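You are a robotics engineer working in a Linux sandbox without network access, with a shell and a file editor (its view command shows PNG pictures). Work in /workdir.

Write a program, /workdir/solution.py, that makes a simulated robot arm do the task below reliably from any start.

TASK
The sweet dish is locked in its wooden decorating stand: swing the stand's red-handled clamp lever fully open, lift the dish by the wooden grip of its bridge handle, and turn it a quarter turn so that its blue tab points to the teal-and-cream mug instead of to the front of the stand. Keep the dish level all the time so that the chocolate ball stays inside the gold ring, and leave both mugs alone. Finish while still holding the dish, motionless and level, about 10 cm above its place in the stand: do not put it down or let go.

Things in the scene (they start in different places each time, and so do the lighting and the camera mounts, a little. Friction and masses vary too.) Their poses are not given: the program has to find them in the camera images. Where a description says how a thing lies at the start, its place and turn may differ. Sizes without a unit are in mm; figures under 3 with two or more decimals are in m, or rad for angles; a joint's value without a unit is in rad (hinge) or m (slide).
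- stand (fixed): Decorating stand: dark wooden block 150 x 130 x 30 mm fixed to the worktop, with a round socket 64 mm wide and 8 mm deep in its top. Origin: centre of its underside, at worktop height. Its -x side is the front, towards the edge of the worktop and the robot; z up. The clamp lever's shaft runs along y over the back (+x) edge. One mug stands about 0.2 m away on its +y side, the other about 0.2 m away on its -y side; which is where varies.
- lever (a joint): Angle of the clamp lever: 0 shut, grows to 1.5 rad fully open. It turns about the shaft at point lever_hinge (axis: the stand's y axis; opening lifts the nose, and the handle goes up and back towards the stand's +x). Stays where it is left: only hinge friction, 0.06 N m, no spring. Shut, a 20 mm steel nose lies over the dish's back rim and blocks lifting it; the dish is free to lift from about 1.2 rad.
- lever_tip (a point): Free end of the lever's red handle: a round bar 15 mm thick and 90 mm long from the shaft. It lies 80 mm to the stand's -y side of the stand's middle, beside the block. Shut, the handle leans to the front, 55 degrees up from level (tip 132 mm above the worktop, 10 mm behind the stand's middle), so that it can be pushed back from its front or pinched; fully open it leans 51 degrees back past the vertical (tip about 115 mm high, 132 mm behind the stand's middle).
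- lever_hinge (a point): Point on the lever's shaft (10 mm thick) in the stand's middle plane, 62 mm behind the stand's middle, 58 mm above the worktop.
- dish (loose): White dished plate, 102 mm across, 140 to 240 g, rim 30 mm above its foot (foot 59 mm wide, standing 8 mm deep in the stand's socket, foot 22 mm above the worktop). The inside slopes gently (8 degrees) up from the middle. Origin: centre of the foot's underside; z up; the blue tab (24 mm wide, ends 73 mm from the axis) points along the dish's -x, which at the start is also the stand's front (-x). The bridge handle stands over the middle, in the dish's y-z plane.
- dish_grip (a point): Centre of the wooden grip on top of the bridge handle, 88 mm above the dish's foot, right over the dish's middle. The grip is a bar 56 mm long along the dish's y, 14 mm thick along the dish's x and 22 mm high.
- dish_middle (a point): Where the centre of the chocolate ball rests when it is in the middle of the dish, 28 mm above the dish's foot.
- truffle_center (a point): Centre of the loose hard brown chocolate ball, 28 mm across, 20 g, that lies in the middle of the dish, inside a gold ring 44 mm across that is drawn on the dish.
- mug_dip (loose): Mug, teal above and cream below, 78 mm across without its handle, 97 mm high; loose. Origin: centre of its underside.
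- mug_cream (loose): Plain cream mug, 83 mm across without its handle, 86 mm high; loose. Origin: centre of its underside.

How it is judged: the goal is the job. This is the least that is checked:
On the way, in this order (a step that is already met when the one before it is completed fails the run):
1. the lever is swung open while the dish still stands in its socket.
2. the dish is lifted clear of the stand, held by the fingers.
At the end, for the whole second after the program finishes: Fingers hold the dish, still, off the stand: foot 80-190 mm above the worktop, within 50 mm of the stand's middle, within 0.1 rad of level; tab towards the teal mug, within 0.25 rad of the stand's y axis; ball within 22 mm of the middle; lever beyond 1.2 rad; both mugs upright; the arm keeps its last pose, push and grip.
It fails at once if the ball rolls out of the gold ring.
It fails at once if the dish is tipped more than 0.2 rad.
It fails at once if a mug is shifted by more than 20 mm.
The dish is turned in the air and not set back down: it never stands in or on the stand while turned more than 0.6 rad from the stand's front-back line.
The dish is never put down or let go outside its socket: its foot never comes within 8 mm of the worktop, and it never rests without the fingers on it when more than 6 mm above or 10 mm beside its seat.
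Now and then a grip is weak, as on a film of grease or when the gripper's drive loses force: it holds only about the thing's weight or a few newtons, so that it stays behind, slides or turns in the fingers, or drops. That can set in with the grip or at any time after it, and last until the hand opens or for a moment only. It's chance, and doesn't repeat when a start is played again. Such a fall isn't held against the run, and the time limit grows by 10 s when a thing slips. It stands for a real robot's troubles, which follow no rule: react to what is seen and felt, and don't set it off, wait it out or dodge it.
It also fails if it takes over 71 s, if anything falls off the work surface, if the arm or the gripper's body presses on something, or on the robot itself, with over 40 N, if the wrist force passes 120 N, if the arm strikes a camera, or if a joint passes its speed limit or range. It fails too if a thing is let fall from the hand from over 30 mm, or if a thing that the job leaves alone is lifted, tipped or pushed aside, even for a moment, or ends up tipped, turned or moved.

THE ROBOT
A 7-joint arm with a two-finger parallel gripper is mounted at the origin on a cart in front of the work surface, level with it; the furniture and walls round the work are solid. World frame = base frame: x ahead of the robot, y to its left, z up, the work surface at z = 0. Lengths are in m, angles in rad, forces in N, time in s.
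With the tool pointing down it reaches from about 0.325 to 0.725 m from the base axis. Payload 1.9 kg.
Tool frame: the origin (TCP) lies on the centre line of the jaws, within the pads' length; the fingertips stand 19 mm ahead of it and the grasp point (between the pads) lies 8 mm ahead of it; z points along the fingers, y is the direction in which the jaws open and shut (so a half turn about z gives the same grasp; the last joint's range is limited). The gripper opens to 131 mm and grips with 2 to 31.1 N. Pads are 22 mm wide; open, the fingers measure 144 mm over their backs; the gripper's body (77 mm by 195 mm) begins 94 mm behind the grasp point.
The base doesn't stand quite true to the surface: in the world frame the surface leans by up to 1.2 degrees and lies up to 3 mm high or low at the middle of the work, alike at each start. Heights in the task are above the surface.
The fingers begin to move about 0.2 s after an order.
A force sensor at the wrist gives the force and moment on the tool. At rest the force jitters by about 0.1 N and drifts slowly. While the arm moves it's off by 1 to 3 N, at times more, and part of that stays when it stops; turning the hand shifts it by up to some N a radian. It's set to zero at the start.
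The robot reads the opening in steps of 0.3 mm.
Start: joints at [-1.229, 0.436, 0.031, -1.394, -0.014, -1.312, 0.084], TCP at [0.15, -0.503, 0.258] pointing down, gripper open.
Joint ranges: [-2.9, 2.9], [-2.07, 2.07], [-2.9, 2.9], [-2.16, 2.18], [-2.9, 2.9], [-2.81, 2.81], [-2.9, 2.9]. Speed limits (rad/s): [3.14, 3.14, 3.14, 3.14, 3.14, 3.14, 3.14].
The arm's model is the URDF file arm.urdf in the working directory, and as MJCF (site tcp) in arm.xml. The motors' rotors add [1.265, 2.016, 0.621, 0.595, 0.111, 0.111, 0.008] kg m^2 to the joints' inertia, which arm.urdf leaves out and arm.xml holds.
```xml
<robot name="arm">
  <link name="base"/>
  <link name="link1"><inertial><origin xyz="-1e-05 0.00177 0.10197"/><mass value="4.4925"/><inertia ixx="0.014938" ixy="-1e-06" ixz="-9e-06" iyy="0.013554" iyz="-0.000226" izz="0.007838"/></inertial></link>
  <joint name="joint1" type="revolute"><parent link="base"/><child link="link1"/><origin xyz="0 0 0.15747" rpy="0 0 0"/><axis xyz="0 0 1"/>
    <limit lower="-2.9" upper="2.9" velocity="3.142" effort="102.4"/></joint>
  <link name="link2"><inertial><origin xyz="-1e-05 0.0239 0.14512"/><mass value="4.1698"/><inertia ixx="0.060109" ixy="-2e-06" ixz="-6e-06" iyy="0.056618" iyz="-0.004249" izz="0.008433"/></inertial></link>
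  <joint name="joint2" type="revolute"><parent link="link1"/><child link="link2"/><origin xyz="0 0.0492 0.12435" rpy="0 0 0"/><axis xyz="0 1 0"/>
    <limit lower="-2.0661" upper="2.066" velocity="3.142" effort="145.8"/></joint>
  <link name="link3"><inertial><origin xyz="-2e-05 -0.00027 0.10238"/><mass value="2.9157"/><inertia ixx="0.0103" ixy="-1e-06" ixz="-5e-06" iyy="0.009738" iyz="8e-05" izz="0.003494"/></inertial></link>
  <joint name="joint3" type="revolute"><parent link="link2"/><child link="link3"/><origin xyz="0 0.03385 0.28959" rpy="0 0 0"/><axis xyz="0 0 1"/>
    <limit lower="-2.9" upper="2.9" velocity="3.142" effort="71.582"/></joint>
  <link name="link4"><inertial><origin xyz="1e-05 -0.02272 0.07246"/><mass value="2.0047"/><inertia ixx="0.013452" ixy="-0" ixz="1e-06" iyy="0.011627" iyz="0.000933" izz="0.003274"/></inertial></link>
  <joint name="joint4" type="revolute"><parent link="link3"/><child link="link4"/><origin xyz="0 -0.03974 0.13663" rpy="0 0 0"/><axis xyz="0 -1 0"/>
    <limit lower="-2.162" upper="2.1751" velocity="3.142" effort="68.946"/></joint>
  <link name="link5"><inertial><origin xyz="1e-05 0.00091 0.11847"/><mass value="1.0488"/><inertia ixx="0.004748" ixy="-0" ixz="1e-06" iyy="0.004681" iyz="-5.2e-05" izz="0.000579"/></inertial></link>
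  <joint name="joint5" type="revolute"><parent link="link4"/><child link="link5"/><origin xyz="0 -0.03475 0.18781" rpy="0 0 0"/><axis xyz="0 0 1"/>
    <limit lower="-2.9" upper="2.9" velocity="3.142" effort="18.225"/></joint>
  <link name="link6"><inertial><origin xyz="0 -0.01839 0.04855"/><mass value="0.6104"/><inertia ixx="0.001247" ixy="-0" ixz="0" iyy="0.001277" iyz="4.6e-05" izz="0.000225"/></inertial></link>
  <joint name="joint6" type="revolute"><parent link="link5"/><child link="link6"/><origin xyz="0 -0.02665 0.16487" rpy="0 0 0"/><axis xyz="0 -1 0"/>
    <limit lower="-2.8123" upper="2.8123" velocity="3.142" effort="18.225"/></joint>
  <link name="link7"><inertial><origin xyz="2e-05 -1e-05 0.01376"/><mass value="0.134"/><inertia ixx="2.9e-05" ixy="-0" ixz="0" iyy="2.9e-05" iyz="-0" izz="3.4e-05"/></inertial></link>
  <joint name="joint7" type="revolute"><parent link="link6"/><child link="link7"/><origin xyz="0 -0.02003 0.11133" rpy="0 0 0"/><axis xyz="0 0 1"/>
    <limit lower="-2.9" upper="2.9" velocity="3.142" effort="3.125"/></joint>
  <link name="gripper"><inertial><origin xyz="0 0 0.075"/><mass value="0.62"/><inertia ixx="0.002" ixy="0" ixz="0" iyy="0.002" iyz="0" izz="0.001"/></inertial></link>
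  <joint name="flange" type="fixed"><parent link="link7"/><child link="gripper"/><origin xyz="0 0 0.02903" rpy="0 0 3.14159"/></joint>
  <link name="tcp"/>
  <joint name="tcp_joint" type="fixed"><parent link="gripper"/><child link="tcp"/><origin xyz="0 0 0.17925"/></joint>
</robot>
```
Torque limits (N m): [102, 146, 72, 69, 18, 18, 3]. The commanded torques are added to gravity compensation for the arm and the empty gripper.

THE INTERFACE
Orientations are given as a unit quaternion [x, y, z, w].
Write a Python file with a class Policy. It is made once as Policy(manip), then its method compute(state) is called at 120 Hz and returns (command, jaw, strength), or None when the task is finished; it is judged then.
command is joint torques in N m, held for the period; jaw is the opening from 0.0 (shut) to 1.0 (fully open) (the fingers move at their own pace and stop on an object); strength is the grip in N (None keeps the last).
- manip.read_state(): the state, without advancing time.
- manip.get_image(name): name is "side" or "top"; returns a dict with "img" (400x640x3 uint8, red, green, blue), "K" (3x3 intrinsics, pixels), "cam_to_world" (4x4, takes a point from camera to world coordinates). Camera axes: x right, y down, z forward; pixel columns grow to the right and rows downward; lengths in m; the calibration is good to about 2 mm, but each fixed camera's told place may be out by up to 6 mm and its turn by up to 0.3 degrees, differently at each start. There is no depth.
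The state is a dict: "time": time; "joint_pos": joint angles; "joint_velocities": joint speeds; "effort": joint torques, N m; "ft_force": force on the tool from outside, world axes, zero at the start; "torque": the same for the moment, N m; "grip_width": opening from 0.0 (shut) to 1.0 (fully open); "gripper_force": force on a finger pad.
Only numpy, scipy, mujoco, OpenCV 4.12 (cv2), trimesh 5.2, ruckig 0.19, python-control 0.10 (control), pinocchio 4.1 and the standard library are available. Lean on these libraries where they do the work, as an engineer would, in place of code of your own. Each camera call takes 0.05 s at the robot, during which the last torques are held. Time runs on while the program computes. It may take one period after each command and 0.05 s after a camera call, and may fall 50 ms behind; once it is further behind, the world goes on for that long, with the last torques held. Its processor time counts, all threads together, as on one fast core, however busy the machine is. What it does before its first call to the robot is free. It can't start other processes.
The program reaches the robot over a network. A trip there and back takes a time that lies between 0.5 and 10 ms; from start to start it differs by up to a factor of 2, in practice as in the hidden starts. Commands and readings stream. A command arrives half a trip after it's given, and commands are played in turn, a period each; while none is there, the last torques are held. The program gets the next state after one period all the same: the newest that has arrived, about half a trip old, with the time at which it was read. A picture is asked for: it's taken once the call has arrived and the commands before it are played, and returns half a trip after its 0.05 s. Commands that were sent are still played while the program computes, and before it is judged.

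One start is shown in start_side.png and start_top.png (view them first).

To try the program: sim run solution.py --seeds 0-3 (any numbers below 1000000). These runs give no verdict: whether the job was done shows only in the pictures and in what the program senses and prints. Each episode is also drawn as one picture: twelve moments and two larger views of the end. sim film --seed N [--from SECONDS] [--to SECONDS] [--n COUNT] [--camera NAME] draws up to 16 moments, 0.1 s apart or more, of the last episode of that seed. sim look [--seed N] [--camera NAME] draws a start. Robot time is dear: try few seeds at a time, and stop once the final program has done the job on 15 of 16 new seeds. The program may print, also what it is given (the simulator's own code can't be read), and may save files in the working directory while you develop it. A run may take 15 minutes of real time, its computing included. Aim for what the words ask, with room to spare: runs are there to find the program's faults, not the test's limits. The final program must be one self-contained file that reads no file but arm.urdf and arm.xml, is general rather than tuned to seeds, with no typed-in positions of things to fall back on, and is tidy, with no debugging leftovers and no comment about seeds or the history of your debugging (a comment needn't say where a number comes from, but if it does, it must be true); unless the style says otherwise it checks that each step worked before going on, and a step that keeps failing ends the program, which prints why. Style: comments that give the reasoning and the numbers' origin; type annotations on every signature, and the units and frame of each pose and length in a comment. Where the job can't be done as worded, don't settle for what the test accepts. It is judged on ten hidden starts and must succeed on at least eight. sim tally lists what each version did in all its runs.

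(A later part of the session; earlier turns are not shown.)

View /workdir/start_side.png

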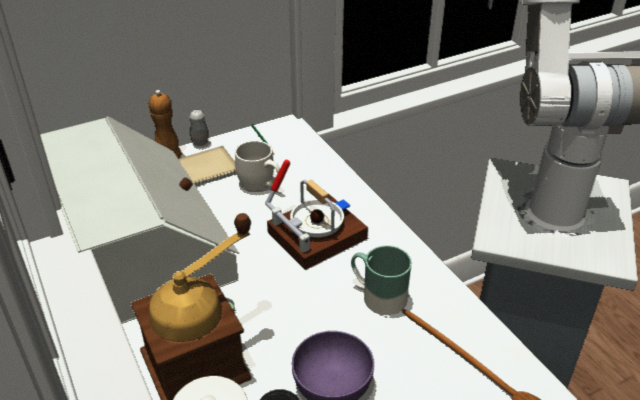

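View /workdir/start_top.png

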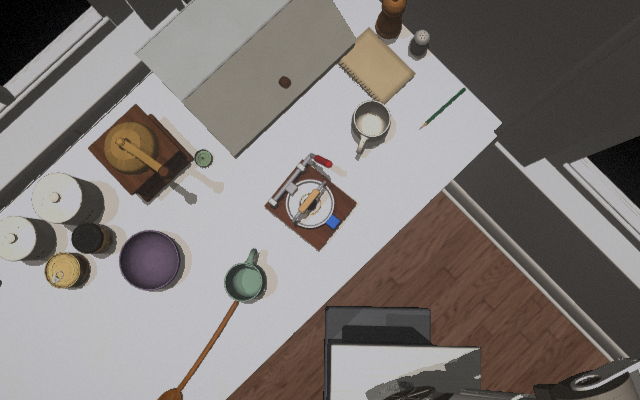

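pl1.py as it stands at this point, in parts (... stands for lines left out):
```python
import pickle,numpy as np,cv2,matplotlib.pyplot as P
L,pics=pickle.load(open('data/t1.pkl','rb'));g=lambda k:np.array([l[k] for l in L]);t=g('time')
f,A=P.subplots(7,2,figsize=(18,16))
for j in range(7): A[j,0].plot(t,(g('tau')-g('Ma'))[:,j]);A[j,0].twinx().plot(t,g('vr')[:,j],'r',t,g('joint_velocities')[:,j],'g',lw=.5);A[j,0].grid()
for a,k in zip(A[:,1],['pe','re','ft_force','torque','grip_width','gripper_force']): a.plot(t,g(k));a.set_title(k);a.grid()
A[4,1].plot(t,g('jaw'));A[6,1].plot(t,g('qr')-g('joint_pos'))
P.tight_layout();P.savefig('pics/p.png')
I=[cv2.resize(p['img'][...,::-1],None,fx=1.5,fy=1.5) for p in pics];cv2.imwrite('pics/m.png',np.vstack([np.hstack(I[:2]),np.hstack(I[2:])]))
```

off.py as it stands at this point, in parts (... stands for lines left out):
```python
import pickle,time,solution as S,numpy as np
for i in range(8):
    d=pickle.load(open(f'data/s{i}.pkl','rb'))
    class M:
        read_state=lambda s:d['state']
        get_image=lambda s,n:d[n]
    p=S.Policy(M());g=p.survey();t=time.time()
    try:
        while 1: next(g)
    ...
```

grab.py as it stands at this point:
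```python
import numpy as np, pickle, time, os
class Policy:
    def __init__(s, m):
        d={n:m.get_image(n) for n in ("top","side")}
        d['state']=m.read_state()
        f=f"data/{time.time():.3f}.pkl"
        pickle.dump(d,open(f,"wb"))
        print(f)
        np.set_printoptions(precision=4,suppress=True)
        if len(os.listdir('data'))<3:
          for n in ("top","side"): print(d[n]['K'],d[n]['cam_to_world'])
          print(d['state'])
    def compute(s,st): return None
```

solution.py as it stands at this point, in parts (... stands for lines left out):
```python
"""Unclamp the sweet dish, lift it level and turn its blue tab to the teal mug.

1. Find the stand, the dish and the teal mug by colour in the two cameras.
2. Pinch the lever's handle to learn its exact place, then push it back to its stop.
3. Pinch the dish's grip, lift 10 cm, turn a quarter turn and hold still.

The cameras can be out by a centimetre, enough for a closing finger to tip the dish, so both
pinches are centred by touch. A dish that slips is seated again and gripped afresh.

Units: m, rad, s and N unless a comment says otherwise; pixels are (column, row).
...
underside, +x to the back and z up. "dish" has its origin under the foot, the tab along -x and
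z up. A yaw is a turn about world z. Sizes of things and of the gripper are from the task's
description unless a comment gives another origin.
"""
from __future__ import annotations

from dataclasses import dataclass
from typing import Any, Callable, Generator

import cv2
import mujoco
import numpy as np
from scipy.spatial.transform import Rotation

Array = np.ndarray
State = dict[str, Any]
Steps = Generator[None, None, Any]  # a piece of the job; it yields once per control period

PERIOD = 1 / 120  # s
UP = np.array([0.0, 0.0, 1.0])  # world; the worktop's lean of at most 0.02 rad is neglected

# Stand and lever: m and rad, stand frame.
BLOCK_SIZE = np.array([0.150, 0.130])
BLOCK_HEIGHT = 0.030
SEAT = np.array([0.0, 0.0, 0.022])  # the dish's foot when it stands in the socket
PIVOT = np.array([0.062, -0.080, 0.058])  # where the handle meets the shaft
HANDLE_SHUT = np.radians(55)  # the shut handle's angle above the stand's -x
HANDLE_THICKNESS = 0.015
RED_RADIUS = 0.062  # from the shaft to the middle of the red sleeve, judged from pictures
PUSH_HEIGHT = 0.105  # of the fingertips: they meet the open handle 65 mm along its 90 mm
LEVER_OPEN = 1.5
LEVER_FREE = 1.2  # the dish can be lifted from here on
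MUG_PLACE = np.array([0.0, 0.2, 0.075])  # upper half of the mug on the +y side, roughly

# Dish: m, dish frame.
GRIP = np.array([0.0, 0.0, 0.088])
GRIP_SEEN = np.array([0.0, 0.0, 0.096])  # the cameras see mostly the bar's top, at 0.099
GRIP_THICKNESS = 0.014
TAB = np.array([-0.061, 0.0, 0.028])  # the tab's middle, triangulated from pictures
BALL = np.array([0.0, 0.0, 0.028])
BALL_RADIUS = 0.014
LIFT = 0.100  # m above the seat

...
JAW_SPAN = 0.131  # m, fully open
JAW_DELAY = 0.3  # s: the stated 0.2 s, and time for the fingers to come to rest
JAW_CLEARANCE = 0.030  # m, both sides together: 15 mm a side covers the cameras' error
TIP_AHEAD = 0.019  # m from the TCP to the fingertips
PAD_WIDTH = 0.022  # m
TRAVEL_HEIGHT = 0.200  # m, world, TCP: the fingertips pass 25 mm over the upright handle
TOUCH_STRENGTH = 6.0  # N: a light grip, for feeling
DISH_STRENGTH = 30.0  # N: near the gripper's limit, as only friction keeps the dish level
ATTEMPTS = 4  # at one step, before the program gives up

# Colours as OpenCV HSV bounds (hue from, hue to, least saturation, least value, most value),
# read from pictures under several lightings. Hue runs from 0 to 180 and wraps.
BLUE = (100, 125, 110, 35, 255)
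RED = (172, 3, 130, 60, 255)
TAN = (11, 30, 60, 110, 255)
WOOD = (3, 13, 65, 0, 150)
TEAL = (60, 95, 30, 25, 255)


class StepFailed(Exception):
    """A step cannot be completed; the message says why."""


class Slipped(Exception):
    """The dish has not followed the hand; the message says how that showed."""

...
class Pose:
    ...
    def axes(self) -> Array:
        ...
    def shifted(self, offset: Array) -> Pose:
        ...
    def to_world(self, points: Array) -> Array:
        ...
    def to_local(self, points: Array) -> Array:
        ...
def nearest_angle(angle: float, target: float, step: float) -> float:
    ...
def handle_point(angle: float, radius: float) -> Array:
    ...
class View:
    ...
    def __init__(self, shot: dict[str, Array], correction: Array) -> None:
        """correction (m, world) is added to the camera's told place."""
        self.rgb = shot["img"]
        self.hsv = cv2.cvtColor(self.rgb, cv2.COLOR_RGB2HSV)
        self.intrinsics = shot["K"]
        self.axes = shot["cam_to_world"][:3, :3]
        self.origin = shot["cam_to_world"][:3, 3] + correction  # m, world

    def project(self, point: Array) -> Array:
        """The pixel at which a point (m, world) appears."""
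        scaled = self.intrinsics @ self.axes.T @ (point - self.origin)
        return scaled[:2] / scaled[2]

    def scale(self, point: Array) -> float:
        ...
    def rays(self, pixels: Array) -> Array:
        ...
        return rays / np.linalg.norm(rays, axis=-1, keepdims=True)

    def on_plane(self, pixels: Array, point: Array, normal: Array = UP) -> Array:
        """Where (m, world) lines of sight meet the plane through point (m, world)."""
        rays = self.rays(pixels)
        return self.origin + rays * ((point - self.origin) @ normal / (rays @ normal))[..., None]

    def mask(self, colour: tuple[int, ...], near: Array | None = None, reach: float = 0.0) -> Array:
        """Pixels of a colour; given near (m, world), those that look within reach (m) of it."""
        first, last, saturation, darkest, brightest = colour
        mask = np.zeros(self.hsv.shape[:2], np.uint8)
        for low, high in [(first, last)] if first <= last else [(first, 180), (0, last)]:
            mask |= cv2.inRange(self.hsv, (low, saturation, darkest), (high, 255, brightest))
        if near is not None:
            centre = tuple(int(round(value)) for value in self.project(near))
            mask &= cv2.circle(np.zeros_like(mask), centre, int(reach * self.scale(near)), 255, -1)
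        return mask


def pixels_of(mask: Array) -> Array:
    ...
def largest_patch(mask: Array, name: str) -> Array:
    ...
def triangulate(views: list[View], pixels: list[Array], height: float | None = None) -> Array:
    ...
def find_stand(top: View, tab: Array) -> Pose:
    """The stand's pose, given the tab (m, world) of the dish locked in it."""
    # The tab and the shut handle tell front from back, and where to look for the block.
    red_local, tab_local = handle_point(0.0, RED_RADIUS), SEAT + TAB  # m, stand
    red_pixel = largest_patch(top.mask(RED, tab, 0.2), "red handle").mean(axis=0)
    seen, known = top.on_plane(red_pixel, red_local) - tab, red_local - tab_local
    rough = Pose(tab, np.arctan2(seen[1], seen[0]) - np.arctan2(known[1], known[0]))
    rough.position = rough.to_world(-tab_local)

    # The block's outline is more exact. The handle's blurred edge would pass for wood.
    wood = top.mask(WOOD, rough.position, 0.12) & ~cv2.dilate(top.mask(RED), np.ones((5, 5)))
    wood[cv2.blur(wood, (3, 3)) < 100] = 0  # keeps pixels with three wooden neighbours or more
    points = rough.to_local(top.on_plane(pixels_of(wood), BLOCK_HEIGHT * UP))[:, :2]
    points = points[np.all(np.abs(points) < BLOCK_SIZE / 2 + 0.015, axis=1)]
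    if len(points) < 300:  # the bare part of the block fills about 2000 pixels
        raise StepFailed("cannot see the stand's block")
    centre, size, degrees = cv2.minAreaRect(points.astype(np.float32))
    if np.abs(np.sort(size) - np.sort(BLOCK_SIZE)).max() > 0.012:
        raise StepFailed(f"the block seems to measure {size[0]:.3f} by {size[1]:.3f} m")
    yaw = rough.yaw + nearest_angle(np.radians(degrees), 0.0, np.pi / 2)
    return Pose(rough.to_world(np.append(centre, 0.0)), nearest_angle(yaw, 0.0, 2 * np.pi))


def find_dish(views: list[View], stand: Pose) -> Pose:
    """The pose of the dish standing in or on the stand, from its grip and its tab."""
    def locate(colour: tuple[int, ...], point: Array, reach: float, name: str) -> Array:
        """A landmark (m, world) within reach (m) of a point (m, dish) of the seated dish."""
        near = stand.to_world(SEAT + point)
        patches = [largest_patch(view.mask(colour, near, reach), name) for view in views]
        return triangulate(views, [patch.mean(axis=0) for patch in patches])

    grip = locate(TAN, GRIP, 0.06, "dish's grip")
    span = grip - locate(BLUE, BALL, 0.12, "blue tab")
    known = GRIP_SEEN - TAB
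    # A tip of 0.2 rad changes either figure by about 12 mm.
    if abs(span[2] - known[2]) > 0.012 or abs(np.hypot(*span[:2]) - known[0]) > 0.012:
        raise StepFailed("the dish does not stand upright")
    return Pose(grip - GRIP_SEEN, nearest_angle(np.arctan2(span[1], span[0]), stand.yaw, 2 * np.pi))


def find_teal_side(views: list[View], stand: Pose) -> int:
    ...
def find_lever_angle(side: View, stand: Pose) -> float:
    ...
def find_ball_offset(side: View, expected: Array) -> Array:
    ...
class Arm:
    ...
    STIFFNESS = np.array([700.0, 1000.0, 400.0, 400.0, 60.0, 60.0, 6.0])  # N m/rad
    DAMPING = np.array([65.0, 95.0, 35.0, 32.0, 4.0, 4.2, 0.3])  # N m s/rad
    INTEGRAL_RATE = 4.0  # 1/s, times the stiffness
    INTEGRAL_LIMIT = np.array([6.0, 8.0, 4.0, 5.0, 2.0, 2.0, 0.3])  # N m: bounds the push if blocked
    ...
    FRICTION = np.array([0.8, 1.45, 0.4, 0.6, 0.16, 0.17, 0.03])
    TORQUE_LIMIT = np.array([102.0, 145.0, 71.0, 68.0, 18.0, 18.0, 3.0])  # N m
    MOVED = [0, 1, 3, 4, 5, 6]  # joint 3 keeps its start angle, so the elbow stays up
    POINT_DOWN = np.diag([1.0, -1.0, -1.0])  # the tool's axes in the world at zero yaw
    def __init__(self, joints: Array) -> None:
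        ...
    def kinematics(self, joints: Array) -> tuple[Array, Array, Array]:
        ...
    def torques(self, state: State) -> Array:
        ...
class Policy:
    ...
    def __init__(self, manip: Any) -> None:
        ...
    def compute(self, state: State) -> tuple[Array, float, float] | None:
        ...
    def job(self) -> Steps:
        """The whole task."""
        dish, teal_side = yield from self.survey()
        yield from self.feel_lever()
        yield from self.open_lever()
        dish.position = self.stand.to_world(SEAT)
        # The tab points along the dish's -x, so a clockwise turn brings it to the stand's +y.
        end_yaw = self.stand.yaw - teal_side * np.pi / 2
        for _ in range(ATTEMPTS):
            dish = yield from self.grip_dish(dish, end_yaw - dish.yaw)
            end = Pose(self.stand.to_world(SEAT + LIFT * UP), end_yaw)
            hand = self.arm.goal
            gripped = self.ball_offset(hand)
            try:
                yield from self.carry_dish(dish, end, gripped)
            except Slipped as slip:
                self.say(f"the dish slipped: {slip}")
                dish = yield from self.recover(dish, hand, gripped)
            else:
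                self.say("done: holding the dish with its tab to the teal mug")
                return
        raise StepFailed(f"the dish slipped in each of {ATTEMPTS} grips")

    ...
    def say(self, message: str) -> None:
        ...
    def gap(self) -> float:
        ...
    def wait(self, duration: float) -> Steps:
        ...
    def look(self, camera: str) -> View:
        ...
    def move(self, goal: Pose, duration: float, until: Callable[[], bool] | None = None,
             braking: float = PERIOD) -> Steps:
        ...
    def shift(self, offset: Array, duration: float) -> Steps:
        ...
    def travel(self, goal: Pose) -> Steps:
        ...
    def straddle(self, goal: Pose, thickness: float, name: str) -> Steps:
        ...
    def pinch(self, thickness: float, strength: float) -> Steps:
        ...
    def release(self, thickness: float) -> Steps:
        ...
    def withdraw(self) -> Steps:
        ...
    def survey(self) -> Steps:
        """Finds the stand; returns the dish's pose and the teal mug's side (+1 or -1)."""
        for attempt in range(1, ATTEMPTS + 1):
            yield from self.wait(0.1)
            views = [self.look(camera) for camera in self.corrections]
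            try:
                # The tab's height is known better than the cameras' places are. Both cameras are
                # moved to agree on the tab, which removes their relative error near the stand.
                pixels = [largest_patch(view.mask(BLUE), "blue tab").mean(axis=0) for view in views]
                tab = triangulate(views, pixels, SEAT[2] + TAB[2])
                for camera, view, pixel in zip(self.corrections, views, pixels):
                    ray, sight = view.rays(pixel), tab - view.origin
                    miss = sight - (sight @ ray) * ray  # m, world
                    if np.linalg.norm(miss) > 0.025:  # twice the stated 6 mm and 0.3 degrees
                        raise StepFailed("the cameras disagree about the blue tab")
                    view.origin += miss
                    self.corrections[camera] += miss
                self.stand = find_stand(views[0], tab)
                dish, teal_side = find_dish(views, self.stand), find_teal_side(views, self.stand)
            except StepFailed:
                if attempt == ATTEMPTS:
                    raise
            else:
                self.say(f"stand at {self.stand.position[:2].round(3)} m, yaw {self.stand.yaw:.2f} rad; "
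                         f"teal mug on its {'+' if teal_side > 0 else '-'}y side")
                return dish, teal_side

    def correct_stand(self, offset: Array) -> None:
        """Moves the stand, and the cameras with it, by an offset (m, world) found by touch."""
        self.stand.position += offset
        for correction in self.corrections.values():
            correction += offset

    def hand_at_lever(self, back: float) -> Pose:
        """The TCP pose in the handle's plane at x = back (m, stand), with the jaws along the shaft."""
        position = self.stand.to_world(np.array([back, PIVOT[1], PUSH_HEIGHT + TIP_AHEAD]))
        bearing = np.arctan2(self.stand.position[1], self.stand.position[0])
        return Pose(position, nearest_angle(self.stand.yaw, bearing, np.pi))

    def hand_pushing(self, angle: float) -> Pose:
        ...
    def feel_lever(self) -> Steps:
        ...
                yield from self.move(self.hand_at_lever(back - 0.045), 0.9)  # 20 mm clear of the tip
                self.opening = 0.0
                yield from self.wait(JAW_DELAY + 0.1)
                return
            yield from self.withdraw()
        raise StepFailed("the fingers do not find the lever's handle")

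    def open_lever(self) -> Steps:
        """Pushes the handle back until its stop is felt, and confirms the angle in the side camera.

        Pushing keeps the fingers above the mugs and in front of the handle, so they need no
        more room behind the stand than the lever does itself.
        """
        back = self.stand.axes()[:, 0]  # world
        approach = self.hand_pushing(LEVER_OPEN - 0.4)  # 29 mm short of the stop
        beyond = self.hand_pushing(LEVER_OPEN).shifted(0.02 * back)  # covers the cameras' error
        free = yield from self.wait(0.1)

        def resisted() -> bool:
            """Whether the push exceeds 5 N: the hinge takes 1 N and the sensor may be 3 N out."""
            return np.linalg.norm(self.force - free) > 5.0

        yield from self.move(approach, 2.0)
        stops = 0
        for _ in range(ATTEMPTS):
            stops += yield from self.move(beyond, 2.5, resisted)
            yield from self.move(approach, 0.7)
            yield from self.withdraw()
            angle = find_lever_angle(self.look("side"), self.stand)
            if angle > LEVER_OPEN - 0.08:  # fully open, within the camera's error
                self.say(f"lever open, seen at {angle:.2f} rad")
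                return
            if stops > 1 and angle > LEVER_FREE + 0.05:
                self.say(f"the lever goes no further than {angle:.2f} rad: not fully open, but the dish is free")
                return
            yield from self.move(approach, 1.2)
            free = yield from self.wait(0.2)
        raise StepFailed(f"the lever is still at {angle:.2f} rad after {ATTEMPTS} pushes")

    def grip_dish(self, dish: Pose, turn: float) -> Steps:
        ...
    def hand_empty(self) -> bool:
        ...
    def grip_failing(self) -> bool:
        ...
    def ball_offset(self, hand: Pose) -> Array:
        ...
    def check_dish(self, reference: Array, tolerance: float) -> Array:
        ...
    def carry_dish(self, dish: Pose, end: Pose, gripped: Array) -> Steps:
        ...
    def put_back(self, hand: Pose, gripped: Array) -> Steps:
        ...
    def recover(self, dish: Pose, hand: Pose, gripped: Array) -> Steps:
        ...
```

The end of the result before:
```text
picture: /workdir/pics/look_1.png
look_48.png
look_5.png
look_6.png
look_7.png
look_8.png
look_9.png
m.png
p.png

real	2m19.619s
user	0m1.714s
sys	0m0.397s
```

```bash
cd /workdir; python3 - <<'E'
import cv2,numpy as np
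I=[cv2.imread(f'pics/look_{i}.png') for i in range(1,49)];print(I[0].shape)
h,w=I[0].shape[:2];T=[]
for i,im in enumerate(I):
    t=cv2.resize(im,(480,480*h//w),interpolation=cv2.INTER_AREA);cv2.putText(t,str(i+11 if i else 10),(5,30),0,.6,(0,255,255),2);T.append(t)
cv2.imwrite('pics/m.png',np.vstack([np.hstack(T[i:i+4]) for i in range(0,48,4)]))
E
```

View /workdir/pics/m.png

View /workdir/pics/look_1.png

```text
(400, 640, 3)
```

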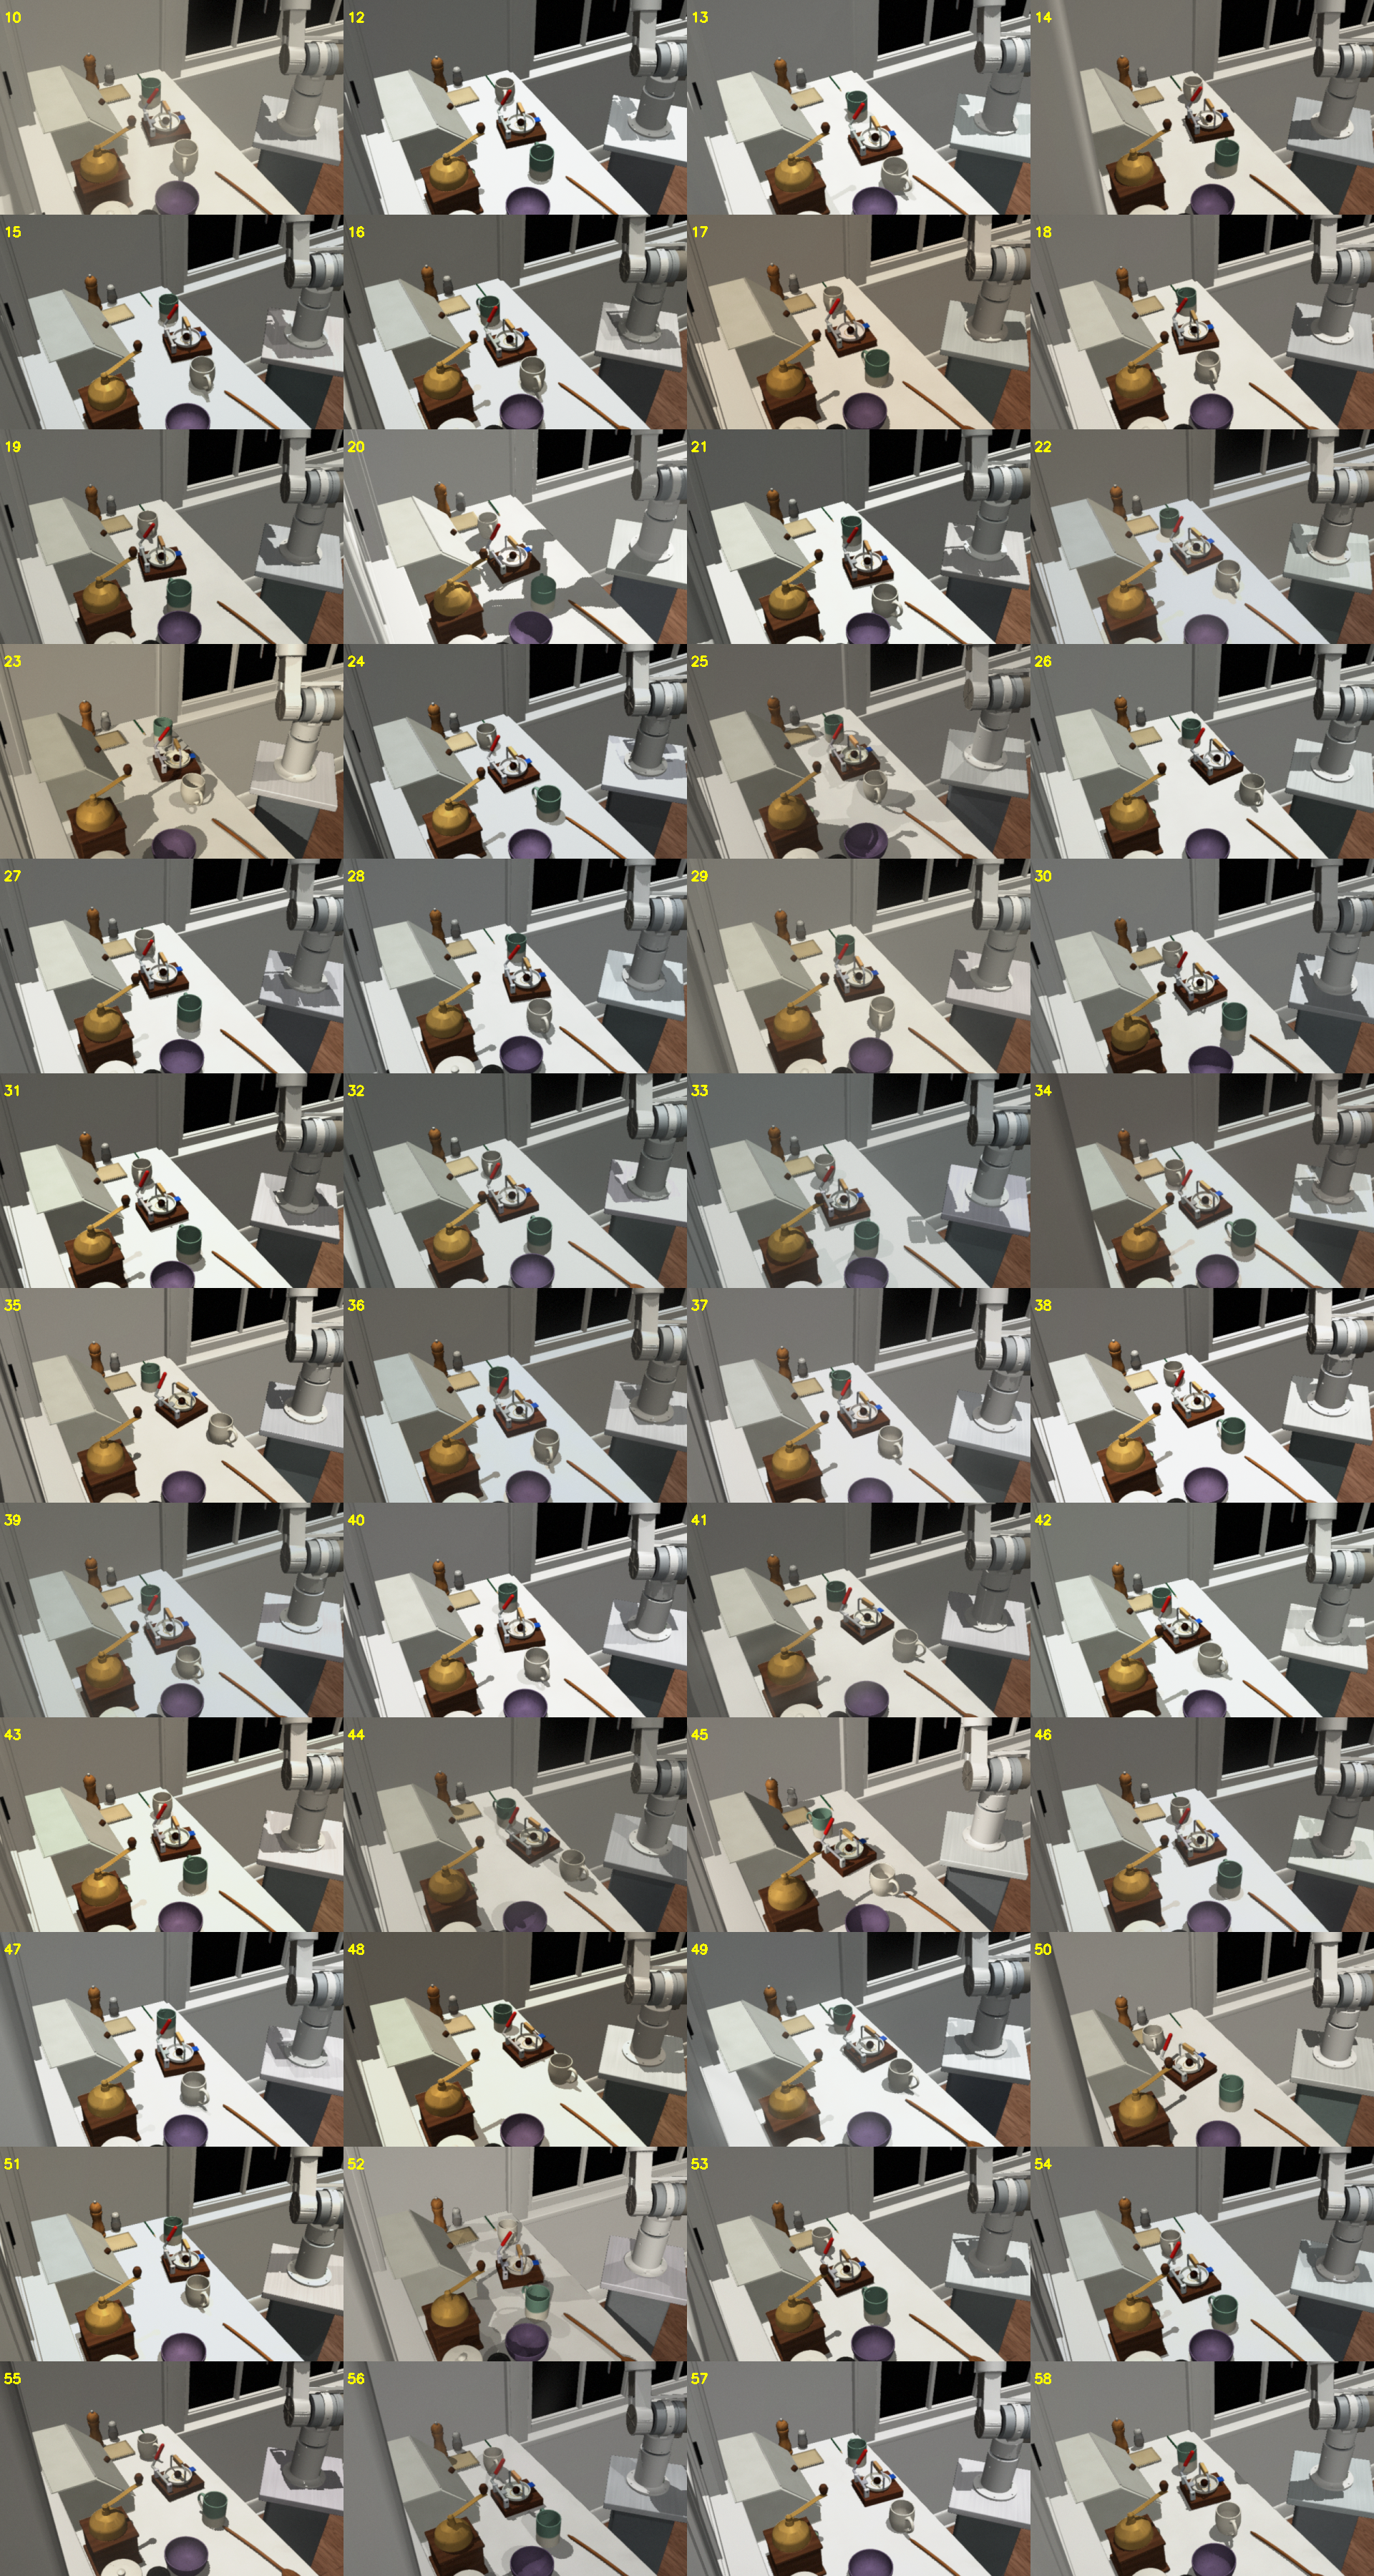

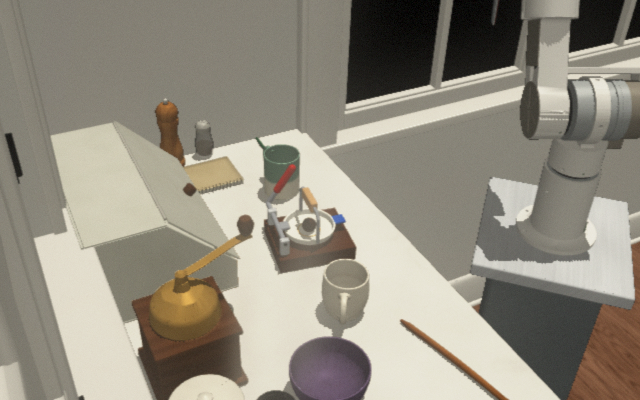

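```bash
cd /workdir; sed -i 's/{time.time():.3f}/g{time.time():.5f}/' grab.py; sim run grab.py --seeds 10,17,20,22,23,25,33,39,44,45,49,50,52,56 > out.txt; awk '/^seed [0-9]+:/{s=$2;sub(":","",s)} /data\/g/{print "mv",$1,"data/s" s ".pkl"}' out.txt | sh
cat > ed.py <<'E'
s=open('solution.py').read()
def rep(a,b):
    global s
    assert s.count(a)==1,a
    s=s.replace(a,b)
def span(a,b,new):
    global s
    i=s.index(a);j=s.index(b,i);s=s[:i]+new+s[j:]
E
cat ed.py - > e2.py <<'E'
span("# Colours as OpenCV","class StepFailed",'''# Colours after white balance: (hue from, hue to, least chroma), read from pictures under many
# lightings. Hue is in degrees from -180 to 180; chroma is the largest channel less the smallest,
# as a share of the worktop's brightness. Unlike saturation, both survive haze on the lens.
BLUE = (-160.0, -120.0, 0.15)
RED = (-20.0, 8.0, 0.15)
TAN = (22.0, 60.0, 0.15)
WOOD = (0.0, 32.0, 0.06)
TEAL = (125.0, 185.0, 0.04)


''')
span('''        self.rgb = shot["img"]''','''        self.intrinsics''','''        self.rgb = shot["img"]
''')
rep('''    def project(self''','''    @cached_property
    def hue_and_chroma(self) -> tuple[Array, Array]:
        """Both per pixel, taking the bright part of the picture's middle, the worktop, as white."""
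        rows, columns = self.rgb.shape[:2]
        sample = self.rgb[rows // 4:-rows // 4:4, columns // 4:-columns // 4:4].reshape(-1, 3)
        brightness = sample.sum(axis=1)
        white = np.median(sample[brightness >= np.percentile(brightness, 65)], axis=0)
        hsv = cv2.cvtColor(self.rgb / white.astype(np.float32), cv2.COLOR_RGB2HSV)
        hue, saturation, value = cv2.split(hsv)
        return np.where(hue > 180, hue - 360, hue), saturation * value

    def project(self''')
rep("from typing","from functools import cached_property\nfrom typing")
rep("colour: tuple[int, ...], near","colour: Colour, near")
rep("colour: tuple[int, ...], point","colour: Colour, point")
rep("State = dict","Colour = tuple[float, float, float]\nState = dict")
span("        first, last, saturation","        if near is not",'''        first, last, least_chroma = colour
        hue, chroma = self.hue_and_chroma
        mask = ((hue >= first) & (hue <= last) & (chroma >= least_chroma)) * np.uint8(255)
''')
rep("2. Pinch the lever's handle to learn its exact place, then push it back to its stop.","2. Pinch the lever's handle and raise it upright, then push it back to its stop.")
span("    def hand_at_lever","    def open_lever",'''    def hand_at_lever(self, tips: Array) -> Pose:
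        """The TCP pose that has the fingertips at tips (m, stand) and the jaws along the shaft."""
        bearing = np.arctan2(self.stand.position[1], self.stand.position[0])
        return Pose(self.stand.to_world(tips + TIP_AHEAD * UP), nearest_angle(self.stand.yaw, bearing, np.pi))

    def hand_pinching(self, angle: float) -> Pose:
        """The TCP pose that pinches the handle at a lever angle (rad).

        The pads take it 57 mm from the shaft and reach 8 mm below that point. This keeps the
        open fingers 18 mm behind the plane of the dish's bridge.
        """
        return self.hand_at_lever(handle_point(angle, 0.057) - 0.008 * UP)

    def hand_pushing(self, angle: float) -> Pose:
        """The TCP pose at which the fingertips' back edge meets the handle, upright or beyond (rad)."""
        lean = angle - LEVER_UPRIGHT
        edge = PIVOT[0] + (PUSH_HEIGHT - PIVOT[2]) * np.tan(lean) - HANDLE_THICKNESS / 2 / np.cos(lean)
        return self.hand_at_lever(np.array([edge - PAD_WIDTH / 2, PIVOT[1], PUSH_HEIGHT]))

    def raise_lever(self) -> Steps:
        """Pinches the handle and stands it upright; ends with the fingers shut in front of it.

        A push on the handle while it leans to the front would nearly lock by friction. The pinch
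        also gives the stand's place along its y, which puts the shut fingers, only 13 mm wide,
        square on the round bar, and later the hand over the middle of the dish's grip.
        """
        for _ in range(ATTEMPTS):
            angle = np.clip(find_lever_angle(self.look("side"), self.stand), 0.0, LEVER_UPRIGHT)
            hand = self.hand_pinching(angle)
            yield from self.straddle(hand, HANDLE_THICKNESS, "lever")
            if (yield from self.pinch(HANDLE_THICKNESS, TOUCH_STRENGTH)):
                self.correct_stand(self.arm.goal.position - hand.position)
                for waypoint in np.linspace(angle, LEVER_UPRIGHT, 3)[1:]:  # chords within 1 mm of the arc
                    yield from self.move(self.hand_pinching(waypoint), 0.7)
                yield from self.release(HANDLE_THICKNESS)
                yield from self.move(self.hand_pushing(LEVER_UPRIGHT).shifted(-0.015 * self.stand.axes()[:, 0]), 0.8)
                self.opening = 0.0
                yield from self.wait(JAW_DELAY + 0.3)
                if self.gap() < 0.004:  # a handle that had stayed behind would be between the pads
                    return
            self.say("the lever's handle did not come up")
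            yield from self.release(HANDLE_THICKNESS)
            yield from self.withdraw()
        raise StepFailed(f"the lever's handle is not upright after {ATTEMPTS} pinches")

''')
rep("self.feel_lever()","self.raise_lever()")
rep("self.move(approach, 2.0)","self.move(approach, 1.2)")
rep("LEVER_OPEN = 1.5\n","LEVER_UPRIGHT = np.pi / 2 - HANDLE_SHUT\nLEVER_OPEN = 1.5\n")
open('solution.py','w').write(s)
E
python3 e2.py
cat > off.py <<'E'
import pickle,time,glob,cv2,solution as S,numpy as np
out=[]
for i in sorted(int(f[6:-4]) for f in glob.glob('data/s*.pkl')):
    d=pickle.load(open(f'data/s{i}.pkl','rb'))
    class M:
        read_state=lambda s:d['state']
        get_image=lambda s,n:d[n]
    p=S.Policy(M());p.say=lambda m:0;g=p.survey();t=time.time()
    try:
        while 1: next(g)
    except StopIteration as e:
        dish,side=e.value;t=time.time()-t
        v=p.look('side');V=[p.look('top'),v]
        c=[[cv2.countNonZero(cv2.medianBlur(w.mask(S.TEAL,p.stand.to_world(S.MUG_PLACE*[1,k*side,1]),.09),7)) for w in V] for k in(1,-1)]
        print(i,round(t,3),p.stand.position[:2].round(3),round(p.stand.yaw,2),(p.stand.to_local(dish.position)*1e3).round(1),round(dish.yaw-p.stand.yaw,3),round(S.find_lever_angle(v,p.stand),3),(S.find_ball_offset(v,p.stand.to_world(S.SEAT+S.BALL))*1e3).round(1),side,c)
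    except S.StepFailed as e: print(i,'FAIL',e)
    row=[]
    for n in('top','side'):
        v=p.look(n);vis=v.rgb[...,::-1].copy()
        for c,col in((S.WOOD,(60,0,60)),(S.BLUE,(255,0,0)),(S.RED,(0,0,255)),(S.TAN,(0,255,255)),(S.TEAL,(0,255,0))): vis[v.mask(c)>0]=col
        x,y=v.project(np.array([.46,.23,.05])).astype(int);row.append(vis[y-100:y+100,x-100:x+100])
    r=np.hstack(row);cv2.putText(r,str(i),(5,20),0,.6,(255,0,255),2);out.append(r)
out+=[out[0]*0]*(-len(out)%4)
cv2.imwrite('pics/m.png',cv2.resize(np.vstack([np.hstack(out[i:i+4]) for i in range(0,len(out),4)]),None,fx=1.3,fy=1.3))
E
python3 off.py
```

View /workdir/pics/m.png

```text
0 0.081 [0.447 0.191] 0.54 [ 1.   0.9 19. ] 0.036 0.028 [-0.8  0. ] 1 [[1259, 2131], [0, 30]]
1 0.079 [0.427 0.182] 1.0 [-1.1 -1.4 14.6] -0.026 0.104 [-0.8  0.8] -1 [[1170, 1194], [0, 0]]
2 0.075 [0.448 0.202] 0.58 [-0.2 -0.4 19.5] -0.064 0.056 [-0.8 -0.8] -1 [[1144, 1039], [0, 0]]
3 0.057 [0.46  0.248] 0.83 [-0.1 -0.4 18. ] -0.043 0.055 [-2.3  0.8] 1 [[1215, 2198], [0, 5]]
4 0.054 [0.446 0.217] 0.57 [ 0.8 -0.3 20.2] -0.044 0.103 [-0.8  0.8] 1 [[962, 1751], [0, 3]]
5 FAIL the block seems to measure 0.152 by 0.144 m
6 0.06 [0.471 0.216] 0.73 [ 1.3  0.2 19.2] -0.019 0.114 [-1.6  0. ] -1 [[668, 1094], [0, 0]]
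7 0.063 [0.497 0.24 ] 0.65 [-0.4  1.1 20.4] 0.037 0.045 [0.8 1.5] -1 [[1052, 971], [0, 0]]
10 0.066 [0.464 0.216] 0.61 [-0.5 -1.8 21.8] 0.028 0.057 [-1.2 -0.4] -1 [[1110, 846], [0, 0]]
17 0.06 [0.466 0.208] 0.7 [ 1.4  0.1 16.7] 0.014 0.071 [-1.5  1.2] 1 [[564, 2144], [0, 0]]
20 0.066 [0.473 0.243] 0.8 [-0.2 -1.2 16.1] 0.05 0.09 [-2.3  0.4] 1 [[1226, 2116], [0, 54]]
22 FAIL cannot tell which mug is the teal one (teal pixels by side: {1: 0, -1: 0})
23 0.065 [0.433 0.137] 0.59 [ 0.8  0.5 17.5] -0.038 0.031 [-0.8  0.4] -1 [[1214, 910], [0, 0]]
25 0.065 [0.466 0.171] 0.72 [ 0.2 -1.9 17.1] 0.019 0.095 [-1.2  0. ] -1 [[46, 963], [0, 0]]
33 0.057 [0.485 0.249] 0.66 [-0.7 -0.5 21.3] 0.012 0.063 [0.8 0. ] 1 [[1289, 2162], [0, 22]]
39 0.057 [0.458 0.235] 0.69 [-0.4  1.6 21.4] -0.032 0.11 [-0.4  1.2] -1 [[777, 213], [0, 0]]
44 FAIL the block seems to measure 0.152 by 0.144 m
45 0.071 [0.471 0.239] 0.94 [ 0.8 -0.2 16.6] 0.001 0.067 [-0.8  0.4] -1 [[1154, 1278], [0, 0]]
49 0.063 [0.409 0.166] 0.84 [-0.6 -1.4 22.5] 0.057 0.124 [-1.9  0.8] -1 [[740, 639], [0, 0]]
50 0.061 [0.498 0.234] 1.01 [ 0.  -0.5 16. ] 0.001 0.095 [ 0.8 -0.8] 1 [[1146, 2072], [0, 0]]
52 0.058 [0.447 0.204] 0.54 [ 0.8  0.3 17.3] -0.069 0.1 [-3.2 -0.8] 1 [[1293, 2208], [0, 30]]
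56 0.066 [0.458 0.228] 0.74 [ 0.6  0.7 17. ] 0.045 0.041 [-0.8  0.8] 1 [[1231, 2172], [0, 15]]
```

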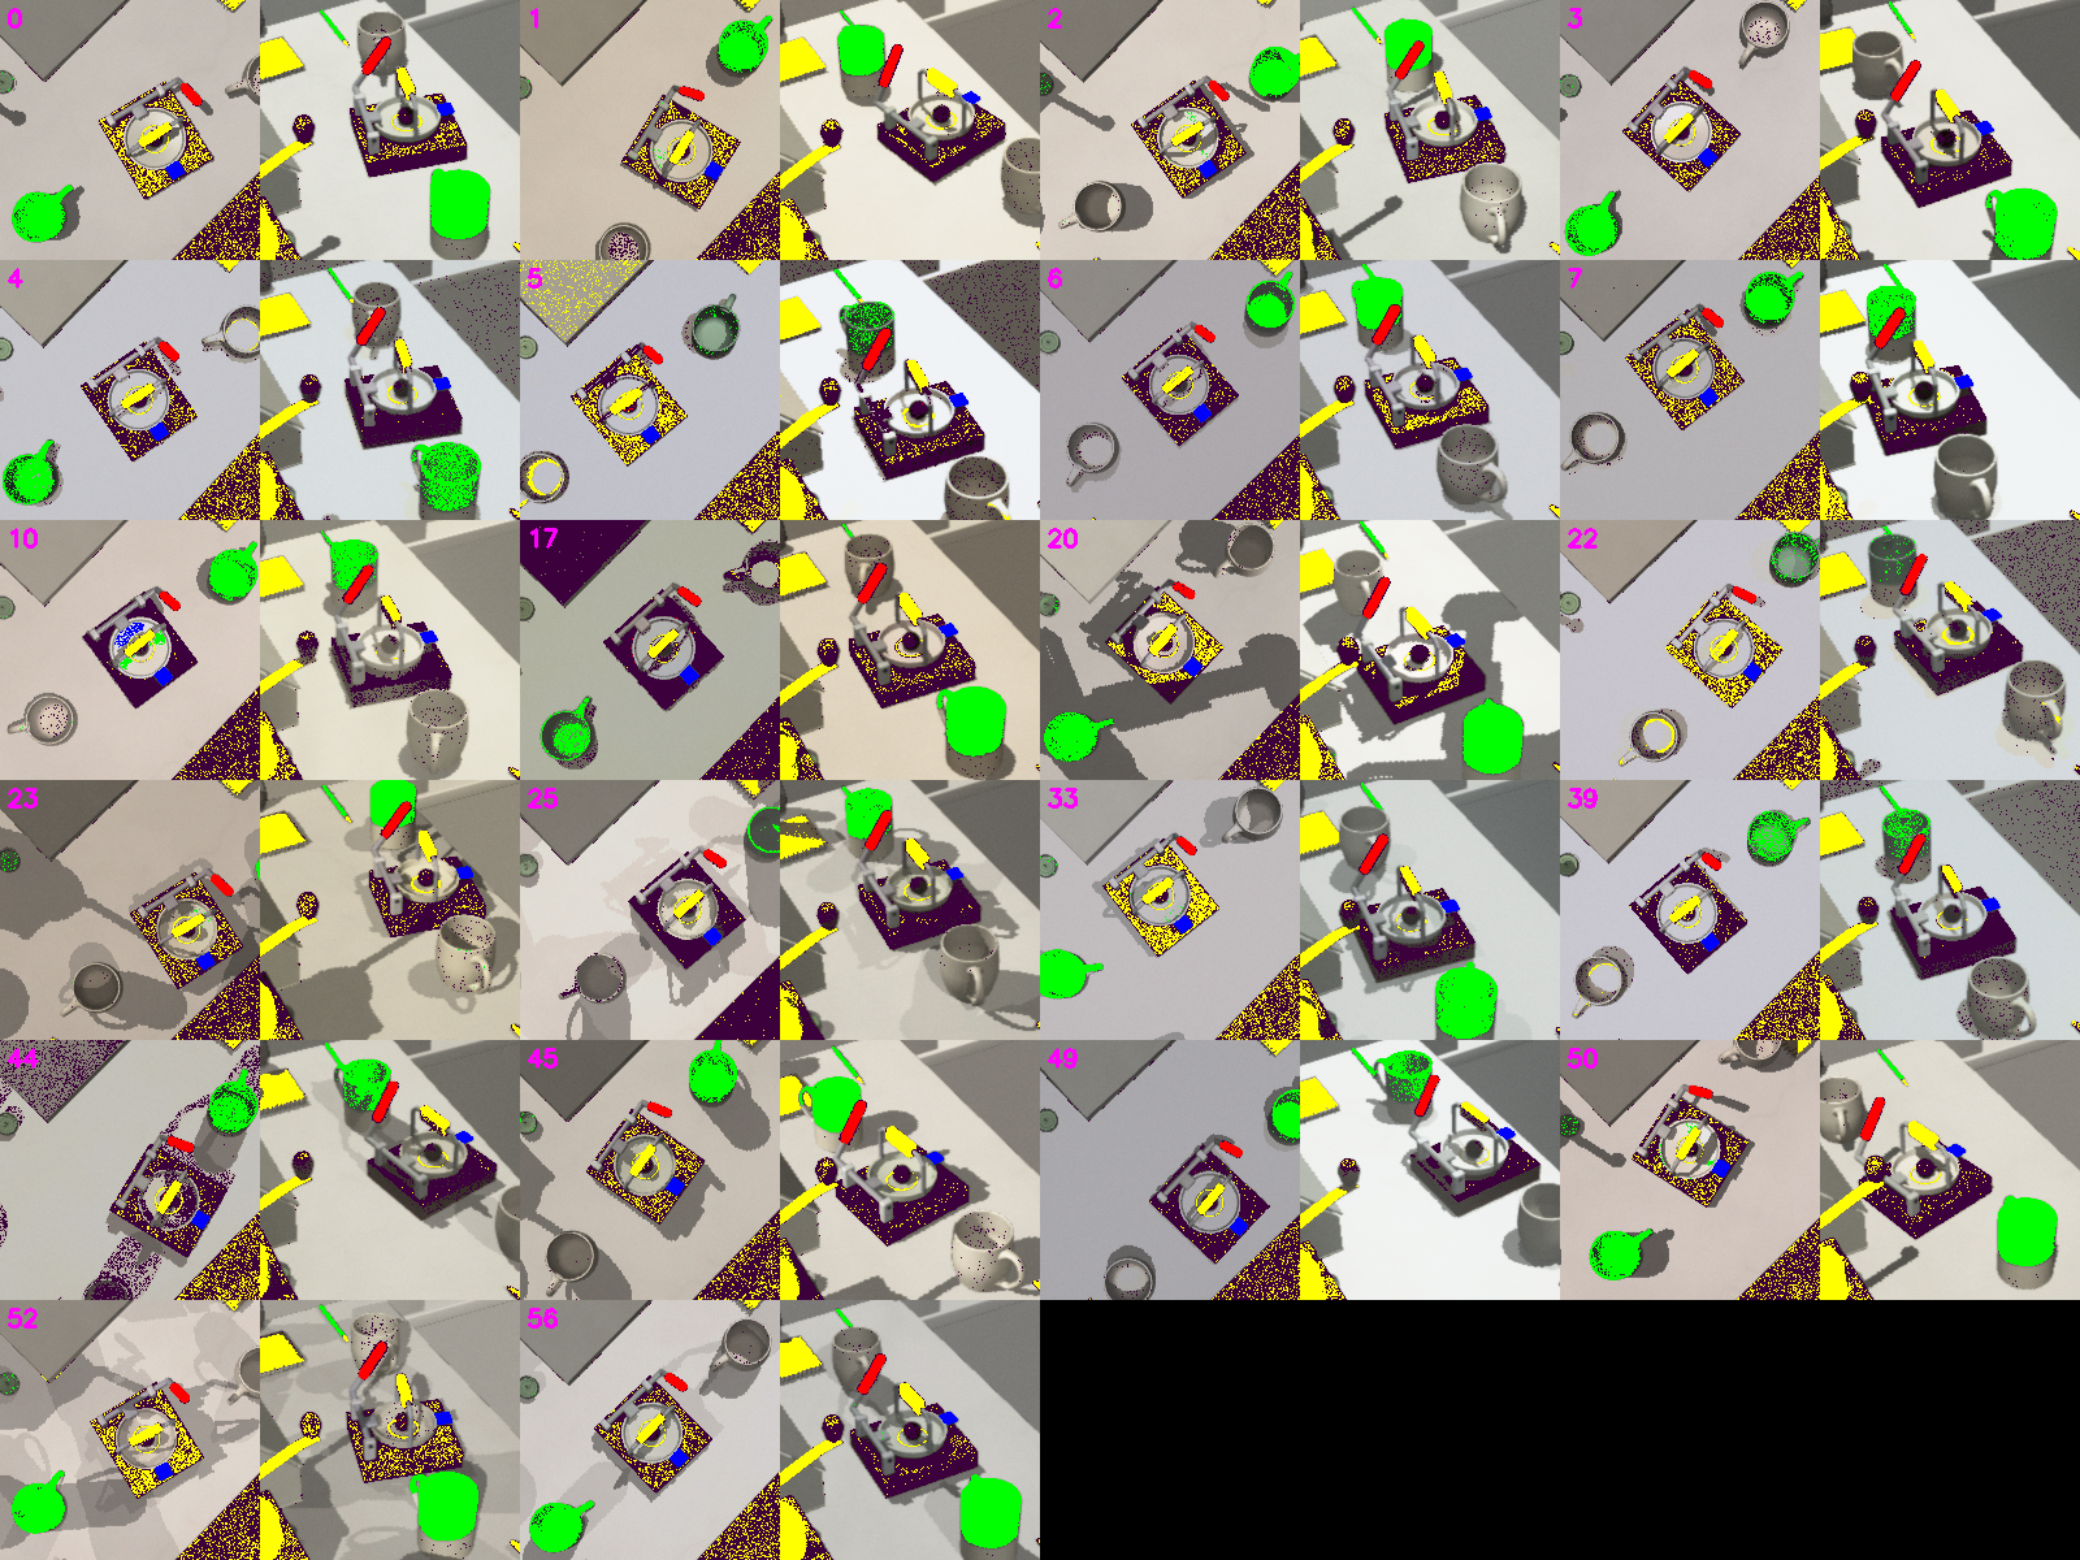

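```bash
cd /workdir; cat ed.py - > e2.py <<'E'
span("# Colours after","class StepFailed",'''# Colours after white balance: (hue from, hue to, least chroma, least saturation), read from
# pictures under many lightings. Hue is in degrees from -180 to 180; chroma is the largest channel
# less the smallest, as a share of the worktop's brightness. Haze changes those two little; it
# lowers the saturation, whose bound is therefore loose and only keeps out tinted whites.
BLUE = (-160.0, -120.0, 0.12, 0.25)
RED = (-20.0, 8.0, 0.15, 0.25)
TAN = (26.0, 60.0, 0.18, 0.25)
TEAL = (90.0, 180.0, 0.04, 0.08)


''')
span("    @cached_property","    def project",'''    @cached_property
    def hsv(self) -> Array:
        """Hue (degrees), saturation and value, taking the bright worktop in mid-picture as white."""
        rows, columns = self.rgb.shape[:2]
        sample = self.rgb[rows // 4:-rows // 4:4, columns // 4:-columns // 4:4].reshape(-1, 3)
        brightness = sample.sum(axis=1)
        white = np.median(sample[brightness >= np.percentile(brightness, 65)], axis=0)
        return cv2.cvtColor(self.rgb / white.astype(np.float32), cv2.COLOR_RGB2HSV)

''')
span("        first, last, least_chroma","        if near is not",'''        first, last, least_chroma, least_saturation = colour
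        hue, saturation, value = cv2.split(self.hsv)
        hue[hue > 180] -= 360
        vivid = (saturation * value >= least_chroma) & (saturation >= least_saturation)
        mask = (vivid & (hue >= first) & (hue <= last)) * np.uint8(255)
''')
rep("tuple[float, float, float]\nState","tuple[float, float, float, float]\nState")
span("    # The block's outline is more","def find_dish",'''    # The block's outline is more exact. It is moved until just inside it is as much redder than
    # just outside it as can be: shadows, being grey, do not count.
    red, green, _ = cv2.split(cv2.GaussianBlur(top.rgb.astype(np.float32), (0, 0), 0.8))
    redness = (red - green) / (red + green + 1.0)
    rim, outward = [], []  # m and unit vectors, stand
    for normal in np.array([[1.0, 0.0], [0.0, 1.0], [-1.0, 0.0], [0.0, -1.0]]):
        for along in np.linspace(-0.9, 0.9, 20):
            rim.append(np.append((normal + along * normal[::-1]) * BLOCK_SIZE / 2, BLOCK_HEIGHT))
            outward.append(np.append(normal, 0.0))
    rim, outward = np.array(rim), np.array(outward)
    redness[cv2.dilate(top.mask(RED), np.ones((3, 3))) > 0] = 0.0  # the handle is not wood

    def moved(step: Array) -> Pose:
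        """The rough pose after a step in x and y (m, world) and yaw (m of arc at 0.1 m)."""
        return Pose(np.append(rough.position[:2] + step[:2], 0.0), rough.yaw + step[2] / 0.1)

    def contrast(step: Array, margin: float) -> Array:
        """Round the outline, redness a margin (m) inside it less redness a margin outside."""
        points = moved(step).to_world(np.vstack([rim - margin * outward, rim + margin * outward]))
        inside, outside = map_coordinates(redness, top.project(points).T[::-1], order=1).reshape(2, -1)
        return inside - outside

    step = np.zeros(3)
    for margin in (0.007, 0.002):  # m: wide to catch the edges, then one pixel
        options = {"initial_simplex": step + margin * np.eye(4, 3), "xatol": 2e-4, "fatol": 1.0}
        step = minimize(lambda s: -contrast(s, margin).mean(), step, method="Nelder-Mead", options=options).x
    if np.mean(contrast(step, 0.003).reshape(4, -1) > 0.01, axis=1).min() < 0.5:
        raise StepFailed("cannot find all four edges of the stand's block")
    return moved(step)


''')
rep("from scipy.spatial","from scipy.ndimage import map_coordinates\nfrom scipy.optimize import minimize\nfrom scipy.spatial")
span("    def project(","    def scale",'''    def project(self, points: Array) -> Array:
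        """The pixels at which points (m, world) appear."""
        scaled = (points - self.origin) @ self.axes @ self.intrinsics.T
        return scaled[..., :2] / scaled[..., 2:]

''')
rep("GRIP_SEEN = np.array([0.0, 0.0, 0.096])  # the cameras see mostly the bar's top, at 0.099","GRIP_SEEN = np.array([0.0, 0.0, 0.093])  # the middle of its lit faces, triangulated from pictures")
rep("dish, teal_side = find_dish(views, self.stand), find_teal_side(views, self.stand)","teal_side = find_teal_side(views, self.stand)")
rep('''                return dish, teal_side
''','''                back, left, _ = -self.stand.to_local(tab)  # m, stand: the dish may sit a little askew
                return self.stand.yaw + np.arctan2(left, back), teal_side
''')
rep("returns the dish's pose and the teal","returns the dish's yaw (rad) and the teal")
rep("dish, teal_side = yield","dish_yaw, teal_side = yield")
rep("dish.position = self.stand.to_world(SEAT)","dish = Pose(self.stand.to_world(SEAT), dish_yaw)")
open('solution.py','w').write(s)
E
python3 e2.py; sed -i 's/dish,side=e.value;/dy,side=e.value;/; s/V=\[p.look(.top.),v\]/&;dish=S.find_dish(V,p.stand)/; s/round(dish.yaw-p.stand.yaw,3)/&,round(dy-p.stand.yaw,3)/' off.py; python3 off.py
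```

```text
0 0.092 [0.448 0.191] 0.54 [ 0.4  1.5 24.8] 0.035 0.01 0.015 [0.  0.8] 1 [[1246, 2128], [0, 9]]
Traceback (most recent call last):
  File "/workdir/off.py", line 20, in <module>
    for c,col in((S.WOOD,(60,0,60)),(S.BLUE,(255,0,0)),(S.RED,(0,0,255)),(S.TAN,(0,255,255)),(S.TEAL,(0,255,0))): vis[v.mask(c)>0]=col
                  ^^^^^^
AttributeError: module 'solution' has no attribute 'WOOD'
```

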